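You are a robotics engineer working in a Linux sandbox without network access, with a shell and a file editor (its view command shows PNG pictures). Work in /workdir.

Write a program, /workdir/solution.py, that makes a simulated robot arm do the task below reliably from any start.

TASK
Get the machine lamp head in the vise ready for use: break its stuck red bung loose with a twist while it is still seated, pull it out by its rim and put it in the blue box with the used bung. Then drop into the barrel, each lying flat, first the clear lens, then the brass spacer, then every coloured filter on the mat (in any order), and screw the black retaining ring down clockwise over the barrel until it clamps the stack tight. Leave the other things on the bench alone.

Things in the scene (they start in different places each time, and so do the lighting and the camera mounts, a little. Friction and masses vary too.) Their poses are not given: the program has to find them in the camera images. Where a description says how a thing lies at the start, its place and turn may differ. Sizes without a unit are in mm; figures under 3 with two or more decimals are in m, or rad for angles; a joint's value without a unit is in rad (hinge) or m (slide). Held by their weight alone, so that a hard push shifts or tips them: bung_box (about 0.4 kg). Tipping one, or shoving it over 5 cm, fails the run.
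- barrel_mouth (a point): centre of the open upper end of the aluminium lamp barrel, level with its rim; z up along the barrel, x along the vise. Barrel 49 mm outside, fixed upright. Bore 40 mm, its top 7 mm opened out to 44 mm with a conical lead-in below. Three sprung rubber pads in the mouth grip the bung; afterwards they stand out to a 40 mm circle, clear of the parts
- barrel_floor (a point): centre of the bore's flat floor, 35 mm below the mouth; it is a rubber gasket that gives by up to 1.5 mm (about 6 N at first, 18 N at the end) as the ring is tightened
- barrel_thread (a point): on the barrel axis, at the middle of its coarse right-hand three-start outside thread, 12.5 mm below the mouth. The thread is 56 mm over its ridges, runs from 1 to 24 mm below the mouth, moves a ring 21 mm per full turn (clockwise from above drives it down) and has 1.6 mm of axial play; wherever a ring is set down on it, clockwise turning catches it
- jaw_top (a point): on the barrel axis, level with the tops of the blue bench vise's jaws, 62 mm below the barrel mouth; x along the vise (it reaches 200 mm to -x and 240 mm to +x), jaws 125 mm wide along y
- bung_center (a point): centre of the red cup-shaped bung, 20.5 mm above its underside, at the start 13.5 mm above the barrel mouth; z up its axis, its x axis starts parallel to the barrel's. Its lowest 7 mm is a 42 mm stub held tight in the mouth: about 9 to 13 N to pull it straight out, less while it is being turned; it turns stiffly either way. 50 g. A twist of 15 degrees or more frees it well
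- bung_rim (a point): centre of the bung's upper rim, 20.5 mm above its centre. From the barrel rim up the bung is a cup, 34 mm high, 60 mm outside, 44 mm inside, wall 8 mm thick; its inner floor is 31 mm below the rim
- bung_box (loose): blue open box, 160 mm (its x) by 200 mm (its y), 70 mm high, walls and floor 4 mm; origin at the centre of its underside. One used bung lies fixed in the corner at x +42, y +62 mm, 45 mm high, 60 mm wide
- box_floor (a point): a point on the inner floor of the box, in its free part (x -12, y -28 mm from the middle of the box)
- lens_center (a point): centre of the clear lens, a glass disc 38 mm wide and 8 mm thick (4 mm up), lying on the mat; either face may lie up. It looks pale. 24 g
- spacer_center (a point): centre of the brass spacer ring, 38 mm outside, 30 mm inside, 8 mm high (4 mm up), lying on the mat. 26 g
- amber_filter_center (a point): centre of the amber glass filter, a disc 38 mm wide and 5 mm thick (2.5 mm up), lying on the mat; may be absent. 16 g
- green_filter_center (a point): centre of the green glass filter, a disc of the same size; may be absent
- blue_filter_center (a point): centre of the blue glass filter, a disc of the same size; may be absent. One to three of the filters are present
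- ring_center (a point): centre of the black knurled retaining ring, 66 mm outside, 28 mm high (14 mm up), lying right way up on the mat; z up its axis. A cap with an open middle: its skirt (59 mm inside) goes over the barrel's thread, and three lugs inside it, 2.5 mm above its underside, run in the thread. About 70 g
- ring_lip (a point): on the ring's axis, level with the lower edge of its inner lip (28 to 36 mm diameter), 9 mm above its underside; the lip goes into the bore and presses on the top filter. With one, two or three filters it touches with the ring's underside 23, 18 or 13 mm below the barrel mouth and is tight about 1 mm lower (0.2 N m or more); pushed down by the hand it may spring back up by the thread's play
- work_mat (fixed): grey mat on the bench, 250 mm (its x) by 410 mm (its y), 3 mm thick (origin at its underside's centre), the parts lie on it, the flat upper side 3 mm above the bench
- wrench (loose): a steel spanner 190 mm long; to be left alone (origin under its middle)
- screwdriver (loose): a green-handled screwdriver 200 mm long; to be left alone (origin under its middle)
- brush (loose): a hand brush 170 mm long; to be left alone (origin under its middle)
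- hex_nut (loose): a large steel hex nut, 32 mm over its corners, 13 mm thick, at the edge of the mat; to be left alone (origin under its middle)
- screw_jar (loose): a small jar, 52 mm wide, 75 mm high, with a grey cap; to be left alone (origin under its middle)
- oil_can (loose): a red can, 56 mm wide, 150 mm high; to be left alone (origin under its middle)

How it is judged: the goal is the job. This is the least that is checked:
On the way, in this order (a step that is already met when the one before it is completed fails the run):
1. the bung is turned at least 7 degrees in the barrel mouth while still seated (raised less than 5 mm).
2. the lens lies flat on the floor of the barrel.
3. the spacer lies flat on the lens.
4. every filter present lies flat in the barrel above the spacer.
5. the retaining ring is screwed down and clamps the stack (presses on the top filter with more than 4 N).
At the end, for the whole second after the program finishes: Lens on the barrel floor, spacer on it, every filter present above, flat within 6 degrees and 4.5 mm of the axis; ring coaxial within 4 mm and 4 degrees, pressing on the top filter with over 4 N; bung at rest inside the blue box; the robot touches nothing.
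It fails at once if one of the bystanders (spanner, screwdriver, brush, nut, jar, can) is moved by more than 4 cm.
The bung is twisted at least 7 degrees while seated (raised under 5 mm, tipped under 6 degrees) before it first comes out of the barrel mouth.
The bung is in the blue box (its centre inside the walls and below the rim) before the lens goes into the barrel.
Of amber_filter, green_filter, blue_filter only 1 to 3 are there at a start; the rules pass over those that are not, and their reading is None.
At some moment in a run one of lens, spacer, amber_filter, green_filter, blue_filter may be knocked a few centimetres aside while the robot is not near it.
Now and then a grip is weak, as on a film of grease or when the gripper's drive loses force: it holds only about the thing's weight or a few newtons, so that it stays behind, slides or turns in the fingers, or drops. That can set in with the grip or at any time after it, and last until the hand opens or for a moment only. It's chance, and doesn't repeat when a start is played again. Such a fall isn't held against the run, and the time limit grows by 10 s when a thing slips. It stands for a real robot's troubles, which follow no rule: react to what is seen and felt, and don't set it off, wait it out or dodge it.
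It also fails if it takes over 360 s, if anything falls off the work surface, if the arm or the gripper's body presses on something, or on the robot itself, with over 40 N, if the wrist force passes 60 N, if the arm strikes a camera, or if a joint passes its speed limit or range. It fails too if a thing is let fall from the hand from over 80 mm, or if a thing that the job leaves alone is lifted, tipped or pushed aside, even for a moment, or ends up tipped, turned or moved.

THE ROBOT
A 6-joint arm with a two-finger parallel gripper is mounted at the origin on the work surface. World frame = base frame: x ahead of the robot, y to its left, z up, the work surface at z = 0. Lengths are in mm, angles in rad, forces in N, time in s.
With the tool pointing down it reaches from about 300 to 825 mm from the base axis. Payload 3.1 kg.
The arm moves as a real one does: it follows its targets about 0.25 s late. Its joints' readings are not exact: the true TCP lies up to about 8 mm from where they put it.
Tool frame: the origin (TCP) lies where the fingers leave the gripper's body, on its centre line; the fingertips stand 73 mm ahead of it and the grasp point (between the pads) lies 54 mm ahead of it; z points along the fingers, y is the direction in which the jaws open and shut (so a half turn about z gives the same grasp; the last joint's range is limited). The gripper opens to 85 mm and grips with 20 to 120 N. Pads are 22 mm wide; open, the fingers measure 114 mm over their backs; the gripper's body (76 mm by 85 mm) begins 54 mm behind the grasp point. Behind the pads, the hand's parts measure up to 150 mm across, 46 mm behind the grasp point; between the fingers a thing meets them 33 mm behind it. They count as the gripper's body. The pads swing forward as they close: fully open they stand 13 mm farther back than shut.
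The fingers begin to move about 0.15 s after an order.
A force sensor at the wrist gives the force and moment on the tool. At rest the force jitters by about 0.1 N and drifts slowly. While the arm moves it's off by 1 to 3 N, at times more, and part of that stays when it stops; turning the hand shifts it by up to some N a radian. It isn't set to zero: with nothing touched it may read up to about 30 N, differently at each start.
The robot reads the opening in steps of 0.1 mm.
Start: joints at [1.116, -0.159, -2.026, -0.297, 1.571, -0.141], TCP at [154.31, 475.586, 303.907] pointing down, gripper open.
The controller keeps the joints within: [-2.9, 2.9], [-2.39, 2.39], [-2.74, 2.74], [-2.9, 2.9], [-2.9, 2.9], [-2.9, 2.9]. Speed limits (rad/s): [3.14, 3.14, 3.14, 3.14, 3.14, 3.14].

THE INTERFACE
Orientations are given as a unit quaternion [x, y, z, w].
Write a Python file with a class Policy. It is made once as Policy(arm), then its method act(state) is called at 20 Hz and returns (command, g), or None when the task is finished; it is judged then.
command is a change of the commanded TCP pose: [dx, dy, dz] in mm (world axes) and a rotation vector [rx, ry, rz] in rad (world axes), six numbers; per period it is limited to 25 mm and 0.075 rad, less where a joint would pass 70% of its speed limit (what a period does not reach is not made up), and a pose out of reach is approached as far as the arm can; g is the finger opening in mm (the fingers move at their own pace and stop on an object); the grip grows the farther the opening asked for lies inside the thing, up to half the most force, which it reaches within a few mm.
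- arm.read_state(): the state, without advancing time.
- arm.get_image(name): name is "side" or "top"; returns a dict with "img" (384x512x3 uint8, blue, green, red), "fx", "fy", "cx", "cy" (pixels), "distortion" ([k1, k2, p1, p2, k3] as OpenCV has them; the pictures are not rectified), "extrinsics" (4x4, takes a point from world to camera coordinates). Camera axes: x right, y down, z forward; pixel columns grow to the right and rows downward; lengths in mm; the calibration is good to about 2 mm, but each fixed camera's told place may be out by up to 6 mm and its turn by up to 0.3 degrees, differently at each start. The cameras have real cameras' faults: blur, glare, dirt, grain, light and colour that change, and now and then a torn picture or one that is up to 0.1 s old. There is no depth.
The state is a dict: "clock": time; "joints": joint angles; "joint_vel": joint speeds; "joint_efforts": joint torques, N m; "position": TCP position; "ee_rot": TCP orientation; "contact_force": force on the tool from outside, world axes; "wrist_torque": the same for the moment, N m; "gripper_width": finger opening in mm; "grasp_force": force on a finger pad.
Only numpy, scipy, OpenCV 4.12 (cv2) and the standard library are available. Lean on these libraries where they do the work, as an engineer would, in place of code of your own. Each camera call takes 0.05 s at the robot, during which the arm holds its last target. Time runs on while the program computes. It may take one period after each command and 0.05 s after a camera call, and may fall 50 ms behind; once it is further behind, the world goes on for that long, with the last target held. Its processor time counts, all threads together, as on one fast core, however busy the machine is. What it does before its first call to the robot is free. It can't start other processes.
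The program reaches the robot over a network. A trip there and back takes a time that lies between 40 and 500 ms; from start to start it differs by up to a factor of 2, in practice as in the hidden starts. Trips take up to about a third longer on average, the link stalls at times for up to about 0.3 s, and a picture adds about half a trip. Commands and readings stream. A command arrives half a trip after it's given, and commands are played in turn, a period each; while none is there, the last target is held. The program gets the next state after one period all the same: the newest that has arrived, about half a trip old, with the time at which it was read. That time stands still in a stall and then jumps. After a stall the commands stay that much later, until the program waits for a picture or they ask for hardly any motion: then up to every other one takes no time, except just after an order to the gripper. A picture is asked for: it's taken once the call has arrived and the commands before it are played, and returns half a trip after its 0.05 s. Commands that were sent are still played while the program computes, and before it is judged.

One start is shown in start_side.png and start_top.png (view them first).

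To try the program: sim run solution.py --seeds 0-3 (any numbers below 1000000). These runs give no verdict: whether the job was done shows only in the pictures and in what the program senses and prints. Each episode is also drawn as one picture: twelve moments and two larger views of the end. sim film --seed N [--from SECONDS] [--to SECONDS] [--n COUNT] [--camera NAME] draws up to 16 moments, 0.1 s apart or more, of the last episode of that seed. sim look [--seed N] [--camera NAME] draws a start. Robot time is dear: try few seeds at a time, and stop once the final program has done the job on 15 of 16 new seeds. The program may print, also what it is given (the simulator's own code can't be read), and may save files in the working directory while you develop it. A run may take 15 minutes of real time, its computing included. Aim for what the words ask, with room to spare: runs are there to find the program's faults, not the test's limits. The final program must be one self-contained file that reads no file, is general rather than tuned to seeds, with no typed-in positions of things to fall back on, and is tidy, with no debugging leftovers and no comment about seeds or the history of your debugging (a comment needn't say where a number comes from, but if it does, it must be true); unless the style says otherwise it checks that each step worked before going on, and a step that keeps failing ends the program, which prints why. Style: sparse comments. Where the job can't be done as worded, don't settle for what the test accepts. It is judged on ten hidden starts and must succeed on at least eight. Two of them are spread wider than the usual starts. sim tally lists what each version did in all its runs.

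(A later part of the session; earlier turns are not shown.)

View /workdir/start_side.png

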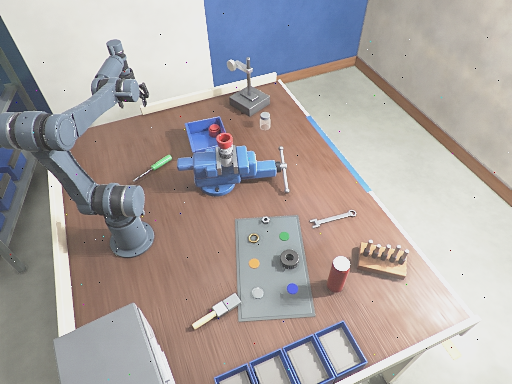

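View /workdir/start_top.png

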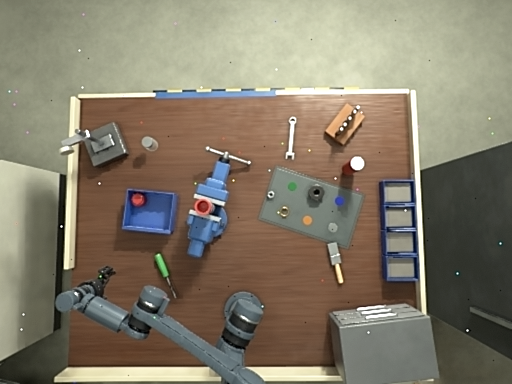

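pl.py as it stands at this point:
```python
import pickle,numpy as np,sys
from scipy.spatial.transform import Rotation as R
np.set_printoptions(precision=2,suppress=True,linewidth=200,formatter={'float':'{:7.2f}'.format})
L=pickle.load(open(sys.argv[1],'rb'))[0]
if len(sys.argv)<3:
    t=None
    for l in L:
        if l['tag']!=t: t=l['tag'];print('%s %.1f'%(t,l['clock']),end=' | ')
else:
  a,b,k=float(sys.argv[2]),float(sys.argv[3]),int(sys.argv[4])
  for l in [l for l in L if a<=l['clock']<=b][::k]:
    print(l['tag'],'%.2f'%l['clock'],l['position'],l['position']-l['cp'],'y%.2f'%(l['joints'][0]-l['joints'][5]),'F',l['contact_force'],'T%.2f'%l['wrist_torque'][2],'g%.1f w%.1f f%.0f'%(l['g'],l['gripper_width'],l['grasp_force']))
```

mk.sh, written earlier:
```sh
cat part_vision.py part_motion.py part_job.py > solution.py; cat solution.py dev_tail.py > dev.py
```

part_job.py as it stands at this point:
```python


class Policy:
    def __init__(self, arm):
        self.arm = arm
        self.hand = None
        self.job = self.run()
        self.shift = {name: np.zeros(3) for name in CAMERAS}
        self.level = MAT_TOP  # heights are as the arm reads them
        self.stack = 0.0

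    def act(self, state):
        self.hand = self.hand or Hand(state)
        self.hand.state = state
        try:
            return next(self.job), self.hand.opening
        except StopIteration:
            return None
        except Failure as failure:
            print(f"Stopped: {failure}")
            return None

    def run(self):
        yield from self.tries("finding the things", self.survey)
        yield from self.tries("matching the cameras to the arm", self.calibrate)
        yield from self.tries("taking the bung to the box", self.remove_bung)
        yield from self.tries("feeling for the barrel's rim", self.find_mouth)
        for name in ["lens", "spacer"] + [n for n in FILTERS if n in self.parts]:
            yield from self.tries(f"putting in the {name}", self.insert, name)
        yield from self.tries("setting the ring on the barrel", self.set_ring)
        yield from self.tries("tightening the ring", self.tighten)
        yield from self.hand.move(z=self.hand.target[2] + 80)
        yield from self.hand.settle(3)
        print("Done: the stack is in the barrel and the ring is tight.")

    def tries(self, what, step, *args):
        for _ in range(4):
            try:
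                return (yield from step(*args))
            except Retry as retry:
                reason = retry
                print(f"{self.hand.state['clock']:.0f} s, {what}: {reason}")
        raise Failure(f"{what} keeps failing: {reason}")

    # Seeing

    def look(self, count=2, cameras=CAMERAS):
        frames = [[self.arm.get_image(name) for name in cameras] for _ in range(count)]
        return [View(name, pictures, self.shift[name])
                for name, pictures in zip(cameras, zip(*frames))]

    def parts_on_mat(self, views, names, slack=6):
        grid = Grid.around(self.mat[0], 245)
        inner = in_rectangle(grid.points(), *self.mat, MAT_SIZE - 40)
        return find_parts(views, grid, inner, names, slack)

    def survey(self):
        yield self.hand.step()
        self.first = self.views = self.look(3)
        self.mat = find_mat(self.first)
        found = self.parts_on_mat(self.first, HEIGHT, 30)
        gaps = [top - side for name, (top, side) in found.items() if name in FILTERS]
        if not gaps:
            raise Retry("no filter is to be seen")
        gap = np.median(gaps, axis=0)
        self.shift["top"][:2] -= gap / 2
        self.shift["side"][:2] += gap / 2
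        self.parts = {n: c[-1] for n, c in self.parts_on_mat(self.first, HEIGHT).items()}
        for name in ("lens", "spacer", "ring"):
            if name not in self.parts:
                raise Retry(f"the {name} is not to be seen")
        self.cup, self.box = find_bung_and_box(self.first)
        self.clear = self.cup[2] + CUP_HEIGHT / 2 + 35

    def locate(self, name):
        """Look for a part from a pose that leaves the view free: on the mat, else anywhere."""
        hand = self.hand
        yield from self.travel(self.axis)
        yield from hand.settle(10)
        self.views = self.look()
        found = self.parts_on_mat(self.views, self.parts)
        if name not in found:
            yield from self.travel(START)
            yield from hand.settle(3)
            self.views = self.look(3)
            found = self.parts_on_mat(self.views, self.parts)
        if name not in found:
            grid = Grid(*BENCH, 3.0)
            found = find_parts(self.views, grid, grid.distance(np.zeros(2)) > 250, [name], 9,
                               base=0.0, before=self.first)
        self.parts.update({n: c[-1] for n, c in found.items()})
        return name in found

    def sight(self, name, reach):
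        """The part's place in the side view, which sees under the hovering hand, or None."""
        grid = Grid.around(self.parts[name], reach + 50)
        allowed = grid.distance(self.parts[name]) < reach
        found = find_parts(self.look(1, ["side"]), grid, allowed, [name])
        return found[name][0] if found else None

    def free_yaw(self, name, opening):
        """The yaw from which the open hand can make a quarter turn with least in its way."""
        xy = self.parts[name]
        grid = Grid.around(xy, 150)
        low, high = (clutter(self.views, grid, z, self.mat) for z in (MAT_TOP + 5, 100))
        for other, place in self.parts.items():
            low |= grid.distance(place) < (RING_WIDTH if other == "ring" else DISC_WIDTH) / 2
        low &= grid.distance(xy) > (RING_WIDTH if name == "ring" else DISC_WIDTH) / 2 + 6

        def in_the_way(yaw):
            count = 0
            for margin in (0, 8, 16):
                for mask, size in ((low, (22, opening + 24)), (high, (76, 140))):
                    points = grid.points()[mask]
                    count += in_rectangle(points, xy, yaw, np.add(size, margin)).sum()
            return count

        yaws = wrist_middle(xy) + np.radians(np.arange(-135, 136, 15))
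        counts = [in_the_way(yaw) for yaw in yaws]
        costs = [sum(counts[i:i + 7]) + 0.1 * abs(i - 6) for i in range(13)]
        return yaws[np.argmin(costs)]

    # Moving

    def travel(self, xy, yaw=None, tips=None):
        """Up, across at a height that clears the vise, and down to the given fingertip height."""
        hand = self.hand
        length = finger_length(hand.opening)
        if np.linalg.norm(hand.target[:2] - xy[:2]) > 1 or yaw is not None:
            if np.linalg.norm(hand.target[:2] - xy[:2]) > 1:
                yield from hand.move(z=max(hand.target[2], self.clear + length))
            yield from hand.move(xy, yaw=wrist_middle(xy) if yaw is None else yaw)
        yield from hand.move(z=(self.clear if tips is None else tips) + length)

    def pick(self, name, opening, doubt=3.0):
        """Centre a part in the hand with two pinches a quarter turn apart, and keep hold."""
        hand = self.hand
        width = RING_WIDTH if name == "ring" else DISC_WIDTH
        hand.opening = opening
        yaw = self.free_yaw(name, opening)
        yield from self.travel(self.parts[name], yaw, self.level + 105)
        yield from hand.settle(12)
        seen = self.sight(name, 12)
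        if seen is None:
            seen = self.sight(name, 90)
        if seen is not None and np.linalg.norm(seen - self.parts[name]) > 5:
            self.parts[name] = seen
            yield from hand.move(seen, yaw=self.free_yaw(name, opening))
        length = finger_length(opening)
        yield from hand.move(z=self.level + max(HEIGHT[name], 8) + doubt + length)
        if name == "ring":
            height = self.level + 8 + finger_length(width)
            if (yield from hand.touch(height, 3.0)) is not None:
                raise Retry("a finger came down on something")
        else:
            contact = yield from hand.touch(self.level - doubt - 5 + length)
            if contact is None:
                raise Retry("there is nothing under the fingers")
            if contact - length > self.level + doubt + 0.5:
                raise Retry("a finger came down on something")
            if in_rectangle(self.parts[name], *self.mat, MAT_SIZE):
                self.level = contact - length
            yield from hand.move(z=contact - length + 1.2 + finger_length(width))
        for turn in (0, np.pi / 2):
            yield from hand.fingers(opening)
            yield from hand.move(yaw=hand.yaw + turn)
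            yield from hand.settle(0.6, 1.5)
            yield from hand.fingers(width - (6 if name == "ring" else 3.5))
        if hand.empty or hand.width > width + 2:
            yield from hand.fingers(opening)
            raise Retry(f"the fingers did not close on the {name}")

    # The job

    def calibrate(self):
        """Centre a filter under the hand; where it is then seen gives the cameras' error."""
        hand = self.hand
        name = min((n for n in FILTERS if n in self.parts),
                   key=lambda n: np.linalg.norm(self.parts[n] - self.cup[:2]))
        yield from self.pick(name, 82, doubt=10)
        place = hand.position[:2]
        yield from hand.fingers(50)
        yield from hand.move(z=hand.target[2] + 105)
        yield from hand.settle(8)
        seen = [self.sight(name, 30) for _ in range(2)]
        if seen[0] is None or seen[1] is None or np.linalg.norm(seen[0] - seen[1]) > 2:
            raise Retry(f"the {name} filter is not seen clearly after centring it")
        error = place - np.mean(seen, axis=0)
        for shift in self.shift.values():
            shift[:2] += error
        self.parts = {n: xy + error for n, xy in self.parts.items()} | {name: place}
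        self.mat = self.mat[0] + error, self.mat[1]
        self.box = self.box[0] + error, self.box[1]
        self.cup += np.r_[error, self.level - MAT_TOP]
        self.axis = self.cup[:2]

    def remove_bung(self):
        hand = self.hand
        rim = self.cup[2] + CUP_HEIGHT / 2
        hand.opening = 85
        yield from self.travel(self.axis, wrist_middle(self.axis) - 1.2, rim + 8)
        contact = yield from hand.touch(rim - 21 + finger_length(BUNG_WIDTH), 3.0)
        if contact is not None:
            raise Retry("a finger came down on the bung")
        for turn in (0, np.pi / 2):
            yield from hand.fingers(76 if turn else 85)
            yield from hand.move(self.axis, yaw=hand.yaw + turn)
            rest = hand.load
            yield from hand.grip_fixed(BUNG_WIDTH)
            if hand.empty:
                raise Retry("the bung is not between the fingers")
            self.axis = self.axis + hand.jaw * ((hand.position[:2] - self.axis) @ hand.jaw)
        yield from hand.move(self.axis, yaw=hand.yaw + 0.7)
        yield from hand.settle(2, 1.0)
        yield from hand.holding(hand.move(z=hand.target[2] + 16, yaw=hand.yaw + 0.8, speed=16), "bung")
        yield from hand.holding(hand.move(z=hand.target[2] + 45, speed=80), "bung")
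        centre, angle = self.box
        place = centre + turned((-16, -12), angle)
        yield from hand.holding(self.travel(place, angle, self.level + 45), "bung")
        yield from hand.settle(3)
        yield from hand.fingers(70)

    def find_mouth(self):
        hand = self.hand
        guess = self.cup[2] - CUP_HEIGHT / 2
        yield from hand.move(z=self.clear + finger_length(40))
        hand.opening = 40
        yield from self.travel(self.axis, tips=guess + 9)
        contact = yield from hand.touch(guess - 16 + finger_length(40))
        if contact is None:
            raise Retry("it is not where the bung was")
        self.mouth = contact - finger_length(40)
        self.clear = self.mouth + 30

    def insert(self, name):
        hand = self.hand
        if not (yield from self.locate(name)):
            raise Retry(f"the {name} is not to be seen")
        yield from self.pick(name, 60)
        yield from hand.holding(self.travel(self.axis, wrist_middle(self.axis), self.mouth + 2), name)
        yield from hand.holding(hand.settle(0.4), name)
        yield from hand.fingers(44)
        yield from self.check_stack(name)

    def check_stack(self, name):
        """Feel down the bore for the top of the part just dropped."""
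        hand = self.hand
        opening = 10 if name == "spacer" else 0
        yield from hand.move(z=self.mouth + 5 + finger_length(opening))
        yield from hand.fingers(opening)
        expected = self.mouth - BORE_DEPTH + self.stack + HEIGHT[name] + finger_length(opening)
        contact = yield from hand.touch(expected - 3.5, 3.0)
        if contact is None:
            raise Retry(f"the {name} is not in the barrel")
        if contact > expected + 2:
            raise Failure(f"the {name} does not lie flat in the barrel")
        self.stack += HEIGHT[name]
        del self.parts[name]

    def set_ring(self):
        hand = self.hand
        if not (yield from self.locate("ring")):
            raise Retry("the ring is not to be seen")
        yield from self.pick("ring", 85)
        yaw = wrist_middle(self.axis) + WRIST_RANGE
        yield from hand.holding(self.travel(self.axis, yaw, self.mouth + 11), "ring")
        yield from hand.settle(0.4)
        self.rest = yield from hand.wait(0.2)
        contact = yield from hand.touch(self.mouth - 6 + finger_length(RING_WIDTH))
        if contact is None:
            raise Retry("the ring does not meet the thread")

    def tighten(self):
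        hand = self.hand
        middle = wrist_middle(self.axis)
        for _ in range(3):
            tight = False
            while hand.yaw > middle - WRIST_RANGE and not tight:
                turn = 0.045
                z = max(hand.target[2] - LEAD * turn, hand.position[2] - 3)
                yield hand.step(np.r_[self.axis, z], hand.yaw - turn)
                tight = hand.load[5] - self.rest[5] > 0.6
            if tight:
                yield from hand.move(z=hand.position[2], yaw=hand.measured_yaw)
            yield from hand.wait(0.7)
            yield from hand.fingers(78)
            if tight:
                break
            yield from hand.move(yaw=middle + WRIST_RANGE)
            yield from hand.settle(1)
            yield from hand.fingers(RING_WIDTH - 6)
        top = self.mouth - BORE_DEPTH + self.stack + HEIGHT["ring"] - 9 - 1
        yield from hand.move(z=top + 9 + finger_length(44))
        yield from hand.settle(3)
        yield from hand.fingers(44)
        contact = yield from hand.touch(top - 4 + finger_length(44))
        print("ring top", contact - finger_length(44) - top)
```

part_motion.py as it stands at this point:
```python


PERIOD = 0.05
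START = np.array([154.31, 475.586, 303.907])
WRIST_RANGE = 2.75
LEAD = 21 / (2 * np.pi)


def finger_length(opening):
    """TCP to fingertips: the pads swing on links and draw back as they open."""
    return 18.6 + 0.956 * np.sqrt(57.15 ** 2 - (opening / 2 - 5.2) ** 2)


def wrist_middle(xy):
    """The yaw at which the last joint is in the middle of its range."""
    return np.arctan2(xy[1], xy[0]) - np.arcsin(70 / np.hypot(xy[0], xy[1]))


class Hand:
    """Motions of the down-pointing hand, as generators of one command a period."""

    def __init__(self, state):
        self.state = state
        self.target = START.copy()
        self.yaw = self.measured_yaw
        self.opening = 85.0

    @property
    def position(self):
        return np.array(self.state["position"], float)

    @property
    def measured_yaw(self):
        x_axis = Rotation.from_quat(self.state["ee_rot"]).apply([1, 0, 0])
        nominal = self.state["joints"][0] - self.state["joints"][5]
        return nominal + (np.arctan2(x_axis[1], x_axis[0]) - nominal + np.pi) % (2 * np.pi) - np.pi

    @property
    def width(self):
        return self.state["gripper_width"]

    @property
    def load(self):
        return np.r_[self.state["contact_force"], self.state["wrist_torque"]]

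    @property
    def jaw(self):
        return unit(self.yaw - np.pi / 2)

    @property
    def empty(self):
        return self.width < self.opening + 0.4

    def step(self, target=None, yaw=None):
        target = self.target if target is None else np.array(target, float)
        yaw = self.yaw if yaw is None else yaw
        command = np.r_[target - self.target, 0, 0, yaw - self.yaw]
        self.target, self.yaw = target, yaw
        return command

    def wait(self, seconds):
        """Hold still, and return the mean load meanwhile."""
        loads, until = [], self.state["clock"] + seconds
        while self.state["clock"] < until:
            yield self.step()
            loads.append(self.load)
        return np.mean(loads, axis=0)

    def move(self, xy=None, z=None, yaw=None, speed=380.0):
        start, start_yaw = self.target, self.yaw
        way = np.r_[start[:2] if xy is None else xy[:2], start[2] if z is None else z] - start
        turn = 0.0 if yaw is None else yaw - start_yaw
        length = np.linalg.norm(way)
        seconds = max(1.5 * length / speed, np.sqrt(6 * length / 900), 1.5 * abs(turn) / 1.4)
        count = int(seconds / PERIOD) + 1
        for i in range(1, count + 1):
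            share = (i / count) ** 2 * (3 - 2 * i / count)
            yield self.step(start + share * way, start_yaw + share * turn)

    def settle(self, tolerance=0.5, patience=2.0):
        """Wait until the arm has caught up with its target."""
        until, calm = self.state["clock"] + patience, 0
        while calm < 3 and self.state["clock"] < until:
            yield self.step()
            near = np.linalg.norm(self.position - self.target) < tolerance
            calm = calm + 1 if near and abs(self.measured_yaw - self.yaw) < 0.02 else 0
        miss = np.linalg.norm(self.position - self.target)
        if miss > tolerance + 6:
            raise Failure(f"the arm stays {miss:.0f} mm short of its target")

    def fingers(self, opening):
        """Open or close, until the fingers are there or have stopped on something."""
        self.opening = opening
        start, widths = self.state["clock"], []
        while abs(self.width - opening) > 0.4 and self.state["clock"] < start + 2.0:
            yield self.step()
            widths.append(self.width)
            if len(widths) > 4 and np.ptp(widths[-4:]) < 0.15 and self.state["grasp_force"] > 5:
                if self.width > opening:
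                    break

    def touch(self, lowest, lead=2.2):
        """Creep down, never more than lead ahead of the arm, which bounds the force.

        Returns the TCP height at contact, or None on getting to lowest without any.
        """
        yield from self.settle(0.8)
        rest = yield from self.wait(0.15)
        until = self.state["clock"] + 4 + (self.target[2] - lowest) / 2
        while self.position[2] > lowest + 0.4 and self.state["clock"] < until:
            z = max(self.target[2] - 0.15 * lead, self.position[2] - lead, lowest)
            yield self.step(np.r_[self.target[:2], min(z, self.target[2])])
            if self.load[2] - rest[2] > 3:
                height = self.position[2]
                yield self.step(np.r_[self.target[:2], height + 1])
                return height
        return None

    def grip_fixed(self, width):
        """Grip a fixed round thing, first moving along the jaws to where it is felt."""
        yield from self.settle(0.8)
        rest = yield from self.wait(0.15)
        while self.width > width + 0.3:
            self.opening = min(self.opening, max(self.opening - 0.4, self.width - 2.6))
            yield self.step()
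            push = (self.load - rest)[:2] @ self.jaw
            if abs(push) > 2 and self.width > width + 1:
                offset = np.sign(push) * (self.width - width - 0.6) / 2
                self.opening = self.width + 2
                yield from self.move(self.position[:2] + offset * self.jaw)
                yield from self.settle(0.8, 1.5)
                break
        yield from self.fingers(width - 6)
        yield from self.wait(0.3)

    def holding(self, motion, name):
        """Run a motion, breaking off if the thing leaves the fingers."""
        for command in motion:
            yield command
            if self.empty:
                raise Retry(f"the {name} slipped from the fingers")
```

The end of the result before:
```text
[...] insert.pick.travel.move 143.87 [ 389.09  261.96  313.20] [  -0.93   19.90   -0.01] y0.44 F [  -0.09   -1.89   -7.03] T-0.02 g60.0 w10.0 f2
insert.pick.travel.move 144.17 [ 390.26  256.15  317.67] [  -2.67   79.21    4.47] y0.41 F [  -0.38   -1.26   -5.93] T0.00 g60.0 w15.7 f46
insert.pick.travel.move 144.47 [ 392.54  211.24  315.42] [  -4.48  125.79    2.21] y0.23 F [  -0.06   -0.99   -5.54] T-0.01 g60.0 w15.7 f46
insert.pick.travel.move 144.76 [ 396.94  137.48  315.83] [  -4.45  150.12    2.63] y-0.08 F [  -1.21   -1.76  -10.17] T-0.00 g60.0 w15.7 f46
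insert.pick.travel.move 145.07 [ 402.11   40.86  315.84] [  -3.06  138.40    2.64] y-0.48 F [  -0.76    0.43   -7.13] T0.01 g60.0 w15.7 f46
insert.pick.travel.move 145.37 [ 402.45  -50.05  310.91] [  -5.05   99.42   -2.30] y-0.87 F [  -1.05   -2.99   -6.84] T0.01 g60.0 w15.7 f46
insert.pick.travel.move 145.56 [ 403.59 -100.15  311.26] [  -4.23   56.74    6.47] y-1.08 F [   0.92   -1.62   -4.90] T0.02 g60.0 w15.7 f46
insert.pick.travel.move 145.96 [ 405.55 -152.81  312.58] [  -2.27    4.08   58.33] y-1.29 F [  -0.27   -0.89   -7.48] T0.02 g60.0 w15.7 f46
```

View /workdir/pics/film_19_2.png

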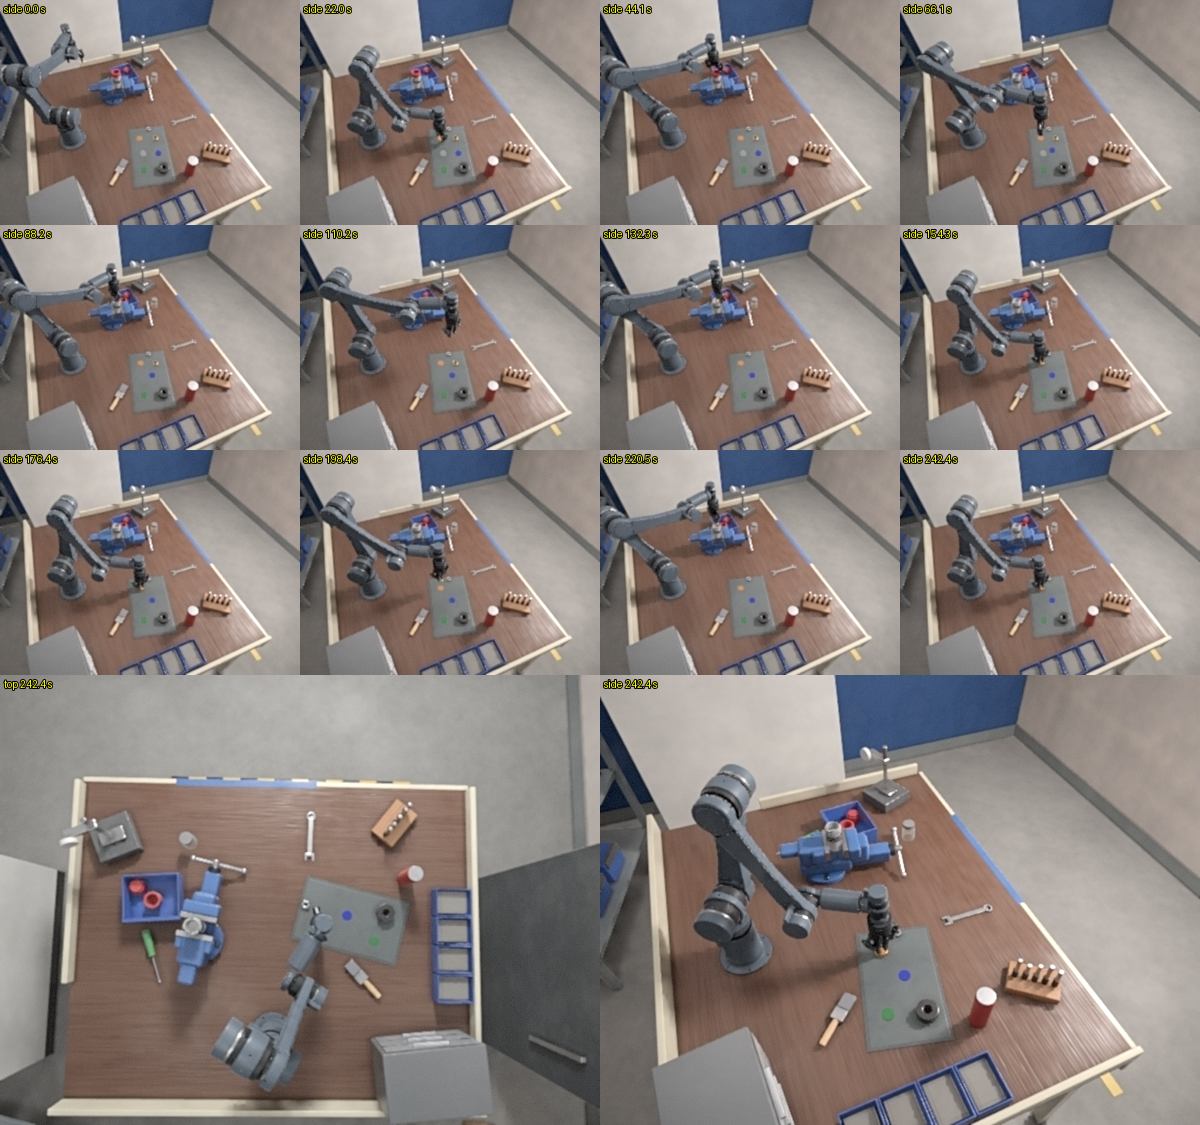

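```bash
cd /workdir; sed -i 's/opening = 10 if name == "spacer" else 0/opening = 15 if name == "spacer" else 0/' part_job.py; sh mk.sh; sim run dev.py --seeds 2
```

```text
seed 2: ran (119.82 s, 3.85 s of it while the program computed)
  peaks (forces smoothed over 0.04 s; joint_speed as a share of its limit): {'wrist_N': 36.23, 'joint_speed': 0.56}
  printed:
    Stopped: the spacer does not lie flat in the barrel
    log r2247259 axis-cup [-3.6 -0.1] mouth 210.0 vis-mouth 4.3 level 1.7 shift [-7.4  4. ] [-7.8 -1.1]
    15s:13.5 32s:- 61s:11.7 72s:8.2 90s:3.2 103s:8.1 118s:10.0
seed 2 drawn, picture: /workdir/pics/film_20_2.png
1 run
```

```bash
cd /workdir; python3 pl.py data/r2247259.pkl 112.5 119 4; python3 - <<'E'
import pickle,numpy as np
L=pickle.load(open('data/r2247259.pkl','rb'))[0]
F=np.array([l['contact_force'] for l in L]);n=np.linalg.norm(F-F[5],axis=1)
t=-9
for l,x in zip(L,n):
    if x>15 and l['clock']>t+2: t=l['clock'];print(t,l['tag'],max(m for k,m in zip(L,n) if t<=k['clock']<t+2))
E
python3 pl.py data/r2247259.pkl 44.3 48.6 3
```

```text
insert.fingers 112.55 [ 389.05  261.95  284.15] [   0.02    0.02    0.15] y0.44 F [  -0.16   -1.70   -6.72] T-0.02 g44.0 w35.3 f41
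insert.fingers 112.75 [ 389.03  261.94  284.04] [  -0.00    0.01    0.04] y0.44 F [  -0.27   -1.75   -6.88] T-0.00 g44.0 w35.3 f41
insert.check_stack.move 112.96 [ 389.03  261.95  284.04] [  -0.00    0.02   -0.61] y0.44 F [  -0.13   -1.67   -6.76] T-0.02 g44.0 w43.9 f0
insert.check_stack.fingers 113.14 [ 389.04  261.95  284.05] [   0.00    0.02   -4.13] y0.44 F [  -0.41   -1.50   -6.39] T-0.01 g15.0 w44.0 f0
insert.check_stack.fingers 113.35 [ 389.03  261.94  284.03] [  -0.00    0.01   -4.15] y0.44 F [  -0.30   -1.60   -6.61] T-0.01 g15.0 w44.0 f0
insert.check_stack.fingers 113.55 [ 388.07  261.49  282.68] [  -0.96   -0.44   -5.50] y0.44 F [  -0.51   -2.08   -7.17] T-0.00 g15.0 w36.9 f0
insert.check_stack.touch.touch.settle 113.75 [ 388.67  261.77  285.47] [  -0.37   -0.16   -2.71] y0.44 F [  -0.35   -1.73   -6.55] T-0.01 g15.0 w15.0 f0
insert.check_stack.touch.touch.settle 113.94 [ 388.90  261.87  287.28] [  -0.13   -0.05   -0.91] y0.44 F [  -0.26   -1.28   -6.59] T-0.01 g15.0 w15.0 f0
insert.check_stack.touch.touch.wait 114.15 [ 388.98  261.91  287.93] [  -0.06   -0.02   -0.25] y0.44 F [  -0.27   -1.68   -6.70] T-0.03 g15.0 w15.0 f0
insert.check_stack.touch.touch 114.35 [ 389.00  261.93  288.10] [  -0.03   -0.00    1.27] y0.44 F [  -0.21   -1.69   -6.72] T-0.01 g15.0 w15.0 f0
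insert.check_stack.touch.touch 114.55 [ 389.02  261.93  288.15] [  -0.02   -0.00    3.00] y0.44 F [  -0.29   -1.74   -6.79] T-0.02 g15.0 w15.0 f0
insert.check_stack.touch.touch 114.75 [ 389.01  261.93  288.15] [  -0.02   -0.00    3.01] y0.44 F [  -0.28   -1.61   -6.79] T-0.01 g15.0 w15.0 f0
insert.check_stack.touch.touch 114.95 [ 389.66  262.24  289.09] [   0.63    0.31    3.95] y0.44 F [  -0.60   -1.81   -6.71] T-0.01 g15.0 w15.0 f0
insert.check_stack.touch.touch 115.14 [ 389.49  262.15  288.33] [   0.46    0.22    3.19] y0.44 F [  -0.35   -1.53   -6.77] T-0.02 g15.0 w15.0 f0
insert.check_stack.touch.touch 115.35 [ 389.15  262.01  286.23] [   0.12    0.08    2.90] y0.44 F [  -0.57   -1.62   -6.52] T-0.02 g15.0 w15.0 f0
insert.check_stack.touch.touch 115.55 [ 389.09  261.96  285.35] [   0.06    0.03    3.00] y0.44 F [  -0.33   -1.85   -6.60] T-0.01 g15.0 w15.0 f0
insert.check_stack.touch.touch 115.61 [ 389.07  261.96  285.01] [   0.04    0.03    3.00] y0.44 F [  -0.37   -2.13   -6.56] T-0.02 g15.0 w15.0 f0
insert.check_stack.touch.touch 115.95 [ 389.02  261.94  282.92] [  -0.01    0.01    2.71] y0.44 F [  -0.39   -1.85   -6.49] T-0.02 g15.0 w15.0 f0
insert.check_stack.touch.touch 116.14 [ 389.03  261.94  282.35] [  -0.00    0.01    3.00] y0.44 F [  -0.34   -2.13   -6.40] T-0.02 g15.0 w15.0 f0
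insert.check_stack.touch.touch 116.34 [ 389.02  261.94  281.12] [  -0.01    0.01    3.00] y0.44 F [  -0.14   -1.71   -6.32] T-0.03 g15.0 w15.0 f0
insert.check_stack.touch.touch 116.55 [ 389.02  261.93  279.86] [  -0.01    0.00    3.00] y0.44 F [  -0.40   -1.66   -6.58] T-0.02 g15.0 w15.0 f0
insert.check_stack.touch.touch 116.75 [ 389.02  261.94  278.76] [  -0.01    0.01    3.00] y0.44 F [  -0.32   -1.91   -6.59] T-0.01 g15.0 w15.0 f0
insert.check_stack.touch.touch 116.95 [ 389.02  261.93  277.52] [  -0.01    0.00    3.00] y0.44 F [  -0.08   -1.85   -6.75] T-0.01 g15.0 w15.0 f0
insert.check_stack.touch.touch 117.14 [ 389.02  261.94  276.47] [  -0.01    0.01    3.00] y0.44 F [  -0.30   -1.77   -6.67] T-0.01 g15.0 w15.0 f0
insert.check_stack.touch.touch 117.35 [ 389.02  261.94  275.25] [  -0.01    0.01    3.00] y0.44 F [  -0.36   -1.65   -6.47] T-0.02 g15.0 w15.0 f0
insert.check_stack.touch.touch 117.53 [ 389.02  261.93  274.15] [  -0.01    0.00    3.00] y0.44 F [  -0.45   -1.71   -6.71] T-0.01 g15.0 w15.0 f0
insert.check_stack.touch.touch 117.75 [ 389.03  261.93  272.92] [  -0.01    0.00    3.00] y0.44 F [  -0.03   -1.84   -6.54] T-0.01 g15.0 w15.0 f0
insert.check_stack.touch.touch 117.96 [ 389.07  261.99  271.88] [   0.04    0.06    3.00] y0.44 F [  -0.42   -1.23   -5.76] T-0.03 g15.0 w15.0 f0
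insert.check_stack.touch.touch 118.15 [ 389.15  262.09  271.07] [   0.12    0.16    3.00] y0.44 F [  -1.04   -1.12   -4.50] T-0.03 g15.0 w15.0 f1
15.5417 calibrate.pick.move 37.73138332804412
36.0333 remove_bung.grip_fixed.settle 16.822867940347244
46.9417 remove_bung.holding.move 27.27857965293627
61.0917 insert.locate.travel.move 15.63904168240148
72.075 insert.pick.move 29.924016347858956
102.5917 insert.pick.move 30.753656103950092
remove_bung.grip_fixed.wait 44.34 [ 389.37  262.28  295.80] [   0.06    0.58    0.70] y0.81 F [  -0.38   -2.07   -3.37] T0.01 g54.0 w58.3 f63
remove_bung.grip_fixed.wait 44.49 [ 389.36  262.28  295.79] [   0.05    0.58    0.69] y0.81 F [  -0.24   -1.95   -3.45] T0.03 g54.0 w58.3 f63
remove_bung.move 44.62 [ 389.36  262.28  295.79] [   0.08    0.55    0.69] y0.81 F [  -0.30   -1.93   -3.41] T0.01 g54.0 w58.3 f63
remove_bung.move 44.79 [ 389.35  262.27  295.80] [   0.14    0.49    0.70] y0.81 F [  -0.30   -1.89   -3.57] T0.03 g54.0 w58.3 f63
remove_bung.move 44.95 [ 389.35  262.28  295.80] [   0.22    0.43    0.70] y0.82 F [  -0.90   -2.16   -3.66] T-0.22 g54.0 w58.3 f63
remove_bung.move 45.09 [ 389.52  262.10  295.78] [   0.45    0.20    0.68] y0.90 F [   0.62   -1.59   -4.35] T-0.34 g54.0 w58.3 f63
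remove_bung.move 45.24 [ 389.51  262.11  295.78] [   0.47    0.18    0.68] y1.05 F [  -2.10   -2.21   -3.65] T-0.32 g54.0 w58.3 f64
remove_bung.settle 45.39 [ 389.49  262.11  295.79] [   0.46    0.18    0.69] y1.23 F [  -1.55   -1.43   -3.40] T-0.34 g54.0 w58.3 f64
remove_bung.settle 45.49 [ 389.48  262.11  295.79] [   0.45    0.18    0.69] y1.34 F [  -2.17   -2.13   -4.06] T-0.34 g54.0 w58.3 f64
remove_bung.settle 45.69 [ 389.47  262.12  295.78] [   0.44    0.19    0.68] y1.46 F [  -1.91   -2.50   -2.48] T-0.32 g54.0 w58.3 f64
remove_bung.settle 45.84 [ 389.46  262.12  295.79] [   0.43    0.19    0.69] y1.49 F [  -2.50   -1.93   -2.64] T-0.31 g54.0 w58.3 f64
remove_bung.holding.move 45.99 [ 389.41  262.10  295.82] [   0.38    0.17    0.66] y1.50 F [  -1.19   -1.81   -4.31] T-0.25 g54.0 w58.3 f64
remove_bung.holding.move 46.15 [ 389.39  262.10  295.82] [   0.36    0.17   -0.02] y1.51 F [  -1.25   -1.51   -4.63] T-0.31 g54.0 w58.3 f64
remove_bung.holding.move 46.28 [ 389.36  262.06  295.81] [   0.33    0.13   -1.38] y1.51 F [  -0.60   -1.42   -4.15] T-0.30 g54.0 w58.3 f64
remove_bung.holding.move 46.43 [ 389.32  262.05  295.81] [   0.28    0.12   -3.21] y1.52 F [  -0.42   -1.60   -4.02] T-0.29 g54.0 w58.3 f64
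remove_bung.holding.move 46.59 [ 389.06  261.88  295.80] [   0.02   -0.05   -5.39] y1.55 F [   1.01   -1.19   -4.10] T-0.31 g54.0 w58.3 f64
remove_bung.holding.move 46.73 [ 388.47  261.64  295.75] [  -0.56   -0.29   -7.74] y1.61 F [   0.53   -0.61   -3.47] T-0.30 g54.0 w58.3 f64
remove_bung.holding.move 46.89 [ 388.00  261.49  295.93] [  -1.03   -0.44   -9.84] y1.70 F [   9.03    3.82   -7.03] T-0.28 g54.0 w58.3 f64
remove_bung.holding.move 47.03 [ 388.06  261.16  296.62] [  -0.97   -0.77  -11.22] y1.80 F [  13.87    8.42  -12.20] T-0.27 g54.0 w58.2 f65
remove_bung.holding.move 47.18 [ 388.01  261.29  297.94] [  -1.03   -0.64  -11.59] y1.91 F [  17.56   11.52  -18.76] T-0.35 g54.0 w58.2 f66
remove_bung.holding.move 47.33 [ 387.85  261.56  299.64] [  -1.19   -0.37  -11.04] y2.02 F [  17.10   11.32  -18.27] T-0.27 g54.0 w58.2 f67
remove_bung.holding.move 47.48 [ 387.46  261.80  301.63] [  -1.57   -0.13   -9.47] y2.12 F [  13.16    8.46  -15.38] T-0.18 g54.0 w58.2 f67
remove_bung.holding.move 47.62 [ 386.61  261.13  302.90] [  -2.42   -0.80  -11.91] y2.20 F [  -0.57   -1.47   -7.26] T-0.01 g54.0 w58.2 f68
remove_bung.holding.move 47.79 [ 386.53  261.08  304.18] [  -2.50   -0.85  -19.78] y2.27 F [  -0.67   -1.64   -7.31] T-0.03 g54.0 w58.2 f68
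remove_bung.holding.move 47.94 [ 387.45  261.53  307.82] [  -1.59   -0.40  -27.76] y2.30 F [  -0.58   -1.59   -7.48] T-0.02 g54.0 w58.2 f68
remove_bung.holding.move 48.10 [ 388.24  261.91  314.53] [  -0.80   -0.02  -32.18] y2.31 F [   0.45   -2.38   -7.33] T-0.02 g54.0 w58.2 f68
remove_bung.holding.move 48.24 [ 388.65  262.10  323.25] [  -0.38    0.17  -31.13] y2.31 F [  -0.92   -1.77   -7.56] T-0.03 g54.0 w58.2 f68
remove_bung.holding.travel.move 48.38 [ 388.86  262.21  332.93] [  -0.17    0.28  -23.18] y2.31 F [  -0.02   -0.86   -6.63] T-0.02 g54.0 w58.2 f68
remove_bung.holding.travel.move 48.54 [ 388.97  262.25  344.51] [  -1.03   -1.64  -11.59] y2.31 F [  -0.15   -1.55   -7.20] T-0.01 g54.0 w58.2 f68
```

```bash
cd /workdir; python3 - <<'E'
s=open('part_motion.py').read()
a=s.index('    def touch');b=s.index('    def grip_fixed')
s=s[:a]+'''    def touch(self, lowest, careful=-np.inf):
        """Creep down, only a little ahead of the arm, which bounds the force; slower below careful.

        Returns the TCP height at contact, or None on getting to lowest without any.
        """
        yield from self.settle(0.8)
        rest = yield from self.wait(0.15)
        until = self.state["clock"] + 4 + (self.target[2] - lowest) / 2
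        while self.position[2] > lowest + 0.4 and self.state["clock"] < until:
            lead = np.clip(self.position[2] - careful, 1.6, 2.6)
            z = max(self.target[2] - 0.15 * lead, self.position[2] - lead, lowest)
            yield self.step(np.r_[self.target[:2], min(z, self.target[2])])
            if self.load[2] - rest[2] > 3:
                height = self.position[2]
                yield self.step(np.r_[self.target[:2], height + 2])
                return height
        return None

'''+s[b:]
open('part_motion.py','w').write(s)
s=open('part_job.py').read()
s=s.replace("hand.touch(height, 3.0)","hand.touch(height)")
s=s.replace("hand.touch(self.level - doubt - 5 + length)","hand.touch(self.level - doubt - 5 + length, self.level + doubt - 2 + length)")
s=s.replace("finger_length(BUNG_WIDTH), 3.0)","finger_length(BUNG_WIDTH))")
s=s.replace("hand.touch(guess - 16 + finger_length(40))","hand.touch(guess - 16 + finger_length(40), guess + finger_length(40))")
a=s.index('        opening = 15 if');b=s.index('        self.stack += ')
s=s[:a]+'''        yield from hand.fingers(0)
        expected = self.mouth - BORE_DEPTH + self.stack + HEIGHT[name] + finger_length(0)
        hollow = name == "spacer"  # lying flat, it lets the shut fingers through
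        contact = yield from hand.touch(expected - (0 if hollow else 3.5))
        if contact is None and not hollow:
            raise Retry(f"the {name} is not in the barrel")
        if contact is not None and contact > expected + 2:
            raise Failure(f"the {name} does not lie flat in the barrel")
'''+s[b:]
open('part_job.py','w').write(s)
E
sh mk.sh; sim run dev.py --seeds 2
```

```text
seed 2: ran (231.81 s, 5.52 s of it while the program computed)
  peaks (forces smoothed over 0.04 s; joint_speed as a share of its limit): {'wrist_N': 27.45, 'joint_speed': 0.56}
  printed:
    ring top -1.6303178438874966
    Done: the stack is in the barrel and the ring is tight.
    log r2248931 axis-cup [-3.8 -0.1] mouth 210.0 vis-mouth 4.3 level 1.6 shift [-7.3  4. ] [-7.7 -1. ]
    16s:13.5 33s:- 62s:11.7 73s:8.2 90s:3.2 102s:8.1 118s:- 129s:7.8 143s:3.0 155s:8.0 169s:3.1 179s:8.0 193s:3.0 205s:- 218s:7.0 229s:2.4
seed 2 drawn, picture: /workdir/pics/film_21_2.png
1 run
```

```bash
cd /workdir; python3 pl.py data/r2248931.pkl 215.5 229.5 4
```

View /workdir/pics/film_21_2.png

```text
set_ring.wait 215.53 [ 389.04  261.99  288.92] [   0.01    0.02    0.10] y3.19 F [  -0.36   -1.11   -7.10] T0.00 g60.0 w65.7 f67
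set_ring.touch.touch.settle 215.72 [ 389.02  261.98  288.84] [  -0.01    0.02    0.03] y3.19 F [  -0.32   -1.17   -7.03] T0.01 g60.0 w65.7 f67
set_ring.touch.touch 215.92 [ 389.01  261.98  288.82] [  -0.02    0.01    0.39] y3.19 F [  -0.26   -1.27   -7.17] T0.00 g60.0 w65.7 f67
set_ring.touch.touch 216.12 [ 389.00  261.97  288.80] [  -0.03    0.01    1.93] y3.19 F [  -0.32   -1.20   -7.04] T-0.00 g60.0 w65.7 f67
set_ring.touch.touch 216.31 [ 389.02  261.97  288.44] [  -0.02    0.01    2.60] y3.19 F [  -0.52   -1.26   -7.22] T-0.00 g60.0 w65.7 f67
set_ring.touch.touch 216.52 [ 389.01  261.98  287.19] [  -0.02    0.01    2.60] y3.19 F [  -0.31   -1.46   -7.19] T0.01 g60.0 w65.7 f67
set_ring.touch.touch 216.72 [ 389.02  261.98  286.04] [  -0.02    0.01    2.60] y3.19 F [  -0.35   -1.17   -7.18] T0.01 g60.0 w65.7 f67
set_ring.touch.touch 216.92 [ 389.01  261.97  284.91] [  -0.02    0.01    2.60] y3.19 F [  -0.21   -1.11   -7.25] T-0.00 g60.0 w65.7 f67
set_ring.touch.touch 217.12 [ 389.01  261.97  283.77] [  -0.02    0.01    2.60] y3.19 F [  -0.36   -1.42   -7.34] T0.02 g60.0 w65.7 f67
set_ring.touch.touch 217.32 [ 389.01  261.97  282.63] [  -0.02    0.01    2.60] y3.19 F [  -0.15   -1.23   -7.09] T-0.00 g60.0 w65.7 f67
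set_ring.touch.touch 217.52 [ 389.01  261.97  281.47] [  -0.02    0.01    2.60] y3.19 F [  -0.30   -1.45   -6.86] T0.01 g60.0 w65.7 f67
set_ring.touch.touch 217.69 [ 389.01  261.97  280.50] [  -0.02    0.01    2.60] y3.19 F [  -0.20   -1.12   -6.96] T0.00 g60.0 w65.7 f67
set_ring.touch.touch 217.91 [ 389.01  261.97  279.23] [  -0.02    0.01    2.60] y3.19 F [  -0.06   -1.05   -6.76] T0.01 g60.0 w65.7 f67
set_ring.touch.touch 218.12 [ 389.01  261.97  278.08] [  -0.02    0.01    2.60] y3.19 F [  -0.35   -1.19   -7.16] T0.01 g60.0 w65.7 f67
set_ring.touch.touch 218.15 [ 389.01  261.98  277.88] [  -0.03    0.01    2.60] y3.19 F [  -0.26   -0.93   -7.25] T0.01 g60.0 w65.7 f67
tighten 218.52 [ 389.38  262.17  277.21] [   0.34    0.21   -1.79] y3.19 F [  -1.45   -1.70   -1.25] T0.00 g60.0 w65.7 f67
tighten 218.72 [ 389.51  262.23  277.11] [   0.48    0.26   -1.28] y3.19 F [  -1.96   -2.02    0.69] T-0.03 g60.0 w65.7 f67
tighten 218.92 [ 389.55  262.14  277.08] [   0.52    0.18   -0.71] y3.16 F [  -1.11   -1.89   -1.61] T0.06 g60.0 w65.7 f67
tighten 219.12 [ 389.21  261.76  276.35] [   0.18   -0.20   -0.84] y3.04 F [  -1.52   -1.24   -0.82] T0.16 g60.0 w65.7 f67
tighten 219.30 [ 388.95  262.13  276.22] [  -0.09    0.16   -0.37] y2.89 F [   0.50   -1.42   -3.88] T0.06 g60.0 w65.7 f67
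tighten 219.52 [ 388.77  262.19  275.84] [  -0.26    0.23   -0.15] y2.69 F [  -0.92   -0.86   -6.60] T-0.00 g60.0 w65.7 f67
tighten 219.72 [ 388.76  262.18  275.80] [  -0.27    0.22    0.41] y2.51 F [  -1.41   -0.83   -7.23] T-0.01 g60.0 w65.7 f67
tighten 219.90 [ 388.76  262.18  275.79] [  -0.27    0.21    1.01] y2.35 F [   0.73   -0.66   -7.13] T-0.01 g60.0 w65.7 f67
tighten 220.12 [ 388.47  262.02  274.81] [  -0.56    0.05    0.63] y2.15 F [  -0.49   -1.56   -7.19] T-0.03 g60.0 w65.7 f67
tighten 220.31 [ 388.59  262.08  274.30] [  -0.44    0.11    0.72] y1.98 F [  -0.66   -1.47   -8.04] T-0.01 g60.0 w65.7 f67
tighten 220.52 [ 388.58  262.08  273.66] [  -0.45    0.11    0.68] y1.79 F [  -0.47   -1.17   -6.73] T-0.03 g60.0 w65.7 f67
tighten 220.72 [ 388.58  262.08  273.06] [  -0.45    0.11    0.68] y1.61 F [  -0.99   -1.83   -6.47] T-0.02 g60.0 w65.7 f67
tighten 220.91 [ 388.56  262.09  272.48] [  -0.47    0.12    0.70] y1.44 F [   0.07   -3.09   -6.39] T-0.02 g60.0 w65.7 f67
tighten 221.12 [ 388.64  262.12  272.03] [  -0.39    0.16    0.86] y1.25 F [   0.59   -1.54   -6.83] T-0.01 g60.0 w65.7 f67
tighten 221.32 [ 388.83  262.21  271.92] [  -0.21    0.24    1.35] y1.07 F [  -0.49   -1.28   -5.40] T-0.01 g60.0 w65.7 f67
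tighten 221.52 [ 388.99  262.11  271.62] [  -0.04    0.14    1.65] y0.89 F [  -0.42   -2.10   -4.66] T0.01 g60.0 w65.7 f67
tighten 221.72 [ 389.19  261.79  271.16] [   0.16   -0.18    1.79] y0.71 F [   0.59   -2.55   -3.41] T0.08 g60.0 w65.7 f67
tighten 221.91 [ 389.34  261.60  270.75] [   0.31   -0.36    1.99] y0.54 F [  -1.67   -1.83   -3.76] T0.17 g60.0 w65.7 f67
tighten 222.12 [ 389.33  261.38  270.29] [   0.30   -0.58    2.12] y0.36 F [  -5.85   -3.53    0.97] T0.43 g60.0 w65.7 f67
tighten.move 222.31 [ 389.36  261.18  270.18] [   0.33   -0.79    1.70] y0.18 F [  -9.02   -6.24    1.47] T0.68 g60.0 w65.7 f67
tighten.move 222.52 [ 389.52  261.69  270.12] [   0.49   -0.27    0.43] y0.00 F [  -3.48   -4.89    2.47] T1.44 g60.0 w65.7 f68
tighten.wait 222.72 [ 389.42  261.41  269.77] [   0.39   -0.56   -0.38] y-0.09 F [ -12.81   -7.43    7.31] T0.27 g60.0 w65.7 f69
tighten.wait 222.91 [ 389.32  262.23  270.18] [   0.29    0.26    0.02] y0.03 F [  -7.59   -4.07    9.29] T-0.29 g60.0 w65.7 f70
tighten.wait 223.11 [ 388.97  262.71  270.07] [  -0.06    0.75   -0.08] y0.19 F [ -12.53   -3.49    7.81] T-0.67 g60.0 w65.7 f69
tighten.wait 223.32 [ 389.08  262.59  270.11] [   0.05    0.63   -0.04] y0.25 F [  -9.37   -4.79    7.64] T-0.16 g60.0 w65.7 f69
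tighten.fingers 223.52 [ 389.13  262.54  270.13] [   0.09    0.57   -0.02] y0.26 F [  -8.78   -5.42    7.08] T-0.08 g78.0 w65.7 f69
tighten.fingers 223.72 [ 389.15  262.52  270.14] [   0.12    0.56   -0.01] y0.27 F [  -8.19   -5.46    7.09] T-0.06 g78.0 w65.7 f69
tighten.move 223.92 [ 388.69  262.13  268.47] [  -0.34    0.17   -5.18] y0.27 F [   0.22   -1.51   -7.39] T-0.01 g78.0 w78.0 f0
tighten.move 224.11 [ 388.44  261.97  268.38] [  -0.59    0.01  -23.58] y0.27 F [  -0.28   -1.59   -6.04] T-0.01 g78.0 w78.0 f0
tighten.move 224.30 [ 387.76  261.58  267.98] [  -1.27   -0.38  -35.83] y0.27 F [  -0.35   -1.86   -7.24] T-0.01 g78.0 w78.0 f0
tighten.settle 224.53 [ 388.86  262.16  285.15] [  -0.18    0.19  -18.66] y0.27 F [  -0.62   -2.45   -6.11] T-0.01 g78.0 w78.0 f0
tighten.settle 224.71 [ 389.07  262.26  298.05] [   0.04    0.29   -5.76] y0.27 F [  -0.42   -1.65   -6.64] T-0.00 g78.0 w78.0 f0
tighten.fingers 224.91 [ 388.86  262.15  302.30] [  -0.17    0.18   -1.51] y0.27 F [   0.06   -2.11   -6.57] T-0.00 g44.0 w78.0 f0
tighten.fingers 225.12 [ 388.85  262.14  303.37] [  -0.19    0.18   -0.45] y0.27 F [  -0.38   -1.83   -6.95] T-0.00 g44.0 w78.0 f0
tighten.fingers 225.32 [ 388.87  262.15  303.69] [  -0.16    0.19   -0.13] y0.27 F [  -0.26   -1.82   -6.63] T-0.01 g44.0 w71.1 f0
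tighten.touch.touch.settle 225.52 [ 388.86  262.15  303.73] [  -0.17    0.19   -0.08] y0.27 F [  -0.31   -1.85   -6.79] T-0.01 g44.0 w44.3 f0
tighten.touch.touch.wait 225.72 [ 388.88  262.16  303.78] [  -0.16    0.19   -0.03] y0.27 F [  -0.37   -1.82   -6.72] T-0.02 g44.0 w44.0 f0
tighten.touch.touch 225.92 [ 388.88  262.16  303.79] [  -0.15    0.19    1.15] y0.27 F [  -0.40   -1.82   -6.76] T-0.01 g44.0 w44.0 f0
tighten.touch.touch 226.10 [ 388.88  262.15  303.80] [  -0.15    0.19    2.60] y0.27 F [  -0.28   -1.81   -6.68] T0.00 g44.0 w44.0 f0
tighten.touch.touch 226.32 [ 388.88  262.16  303.79] [  -0.15    0.19    2.60] y0.27 F [  -0.28   -1.92   -6.82] T-0.01 g44.0 w44.0 f0
tighten.touch.touch 226.52 [ 389.34  262.38  304.50] [   0.31    0.41    3.31] y0.27 F [  -0.41   -1.70   -6.65] T-0.02 g44.0 w44.0 f0
tighten.touch.touch 226.70 [ 389.64  262.25  304.38] [   0.60    0.28    3.18] y0.27 F [  -0.48   -1.83   -7.19] T-0.02 g44.0 w44.0 f0
tighten.touch.touch 226.92 [ 389.16  261.87  302.93] [   0.13   -0.10    2.60] y0.27 F [  -0.50   -1.70   -6.63] T-0.02 g44.0 w44.0 f0
tighten.touch.touch 227.11 [ 389.08  261.83  301.71] [   0.05   -0.14    2.60] y0.27 F [  -0.36   -1.61   -6.71] T0.00 g44.0 w44.0 f0
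tighten.touch.touch 227.32 [ 389.14  261.85  300.75] [   0.10   -0.12    2.60] y0.27 F [  -0.10   -1.84   -6.36] T-0.01 g44.0 w44.0 f0
tighten.touch.touch 227.52 [ 389.11  261.84  299.56] [   0.08   -0.13    2.60] y0.27 F [  -0.08   -1.81   -6.74] T0.00 g44.0 w44.0 f0
tighten.touch.touch 227.72 [ 389.11  261.84  298.54] [   0.07   -0.13    2.60] y0.27 F [  -0.45   -1.46   -6.56] T-0.01 g44.0 w44.0 f0
tighten.touch.touch 227.92 [ 389.10  261.83  297.42] [   0.07   -0.13    2.60] y0.27 F [  -0.20   -1.67   -6.36] T-0.01 g44.0 w44.0 f0
tighten.touch.touch 228.12 [ 389.10  261.83  296.35] [   0.07   -0.13    2.60] y0.27 F [   0.16   -1.61   -6.58] T-0.00 g44.0 w44.0 f0
tighten.touch.touch 228.31 [ 389.10  261.83  295.32] [   0.07   -0.13    2.60] y0.27 F [  -0.20   -1.79   -6.76] T-0.02 g44.0 w44.0 f0
tighten.touch.touch 228.52 [ 389.10  261.83  294.18] [   0.07   -0.13    2.60] y0.27 F [  -0.48   -1.63   -6.31] T-0.01 g44.0 w44.0 f0
tighten.touch.touch 228.72 [ 389.21  261.87  293.43] [   0.17   -0.10    2.60] y0.27 F [  -0.78   -1.88   -5.13] T-0.02 g44.0 w44.0 f1
move 228.92 [ 389.40  261.85  292.92] [   0.37   -0.11   -6.16] y0.27 F [  -2.06   -2.04   -1.74] T-0.06 g44.0 w44.0 f2
move 229.11 [ 389.49  261.86  292.59] [   0.46   -0.10  -30.76] y0.27 F [  -2.86   -2.14    0.04] T-0.09 g44.0 w44.0 f3
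move 229.32 [ 388.94  261.61  293.00] [  -0.10   -0.35  -61.44] y0.27 F [   1.51   -0.86   -3.52] T0.08 g44.0 w44.0 f1
```

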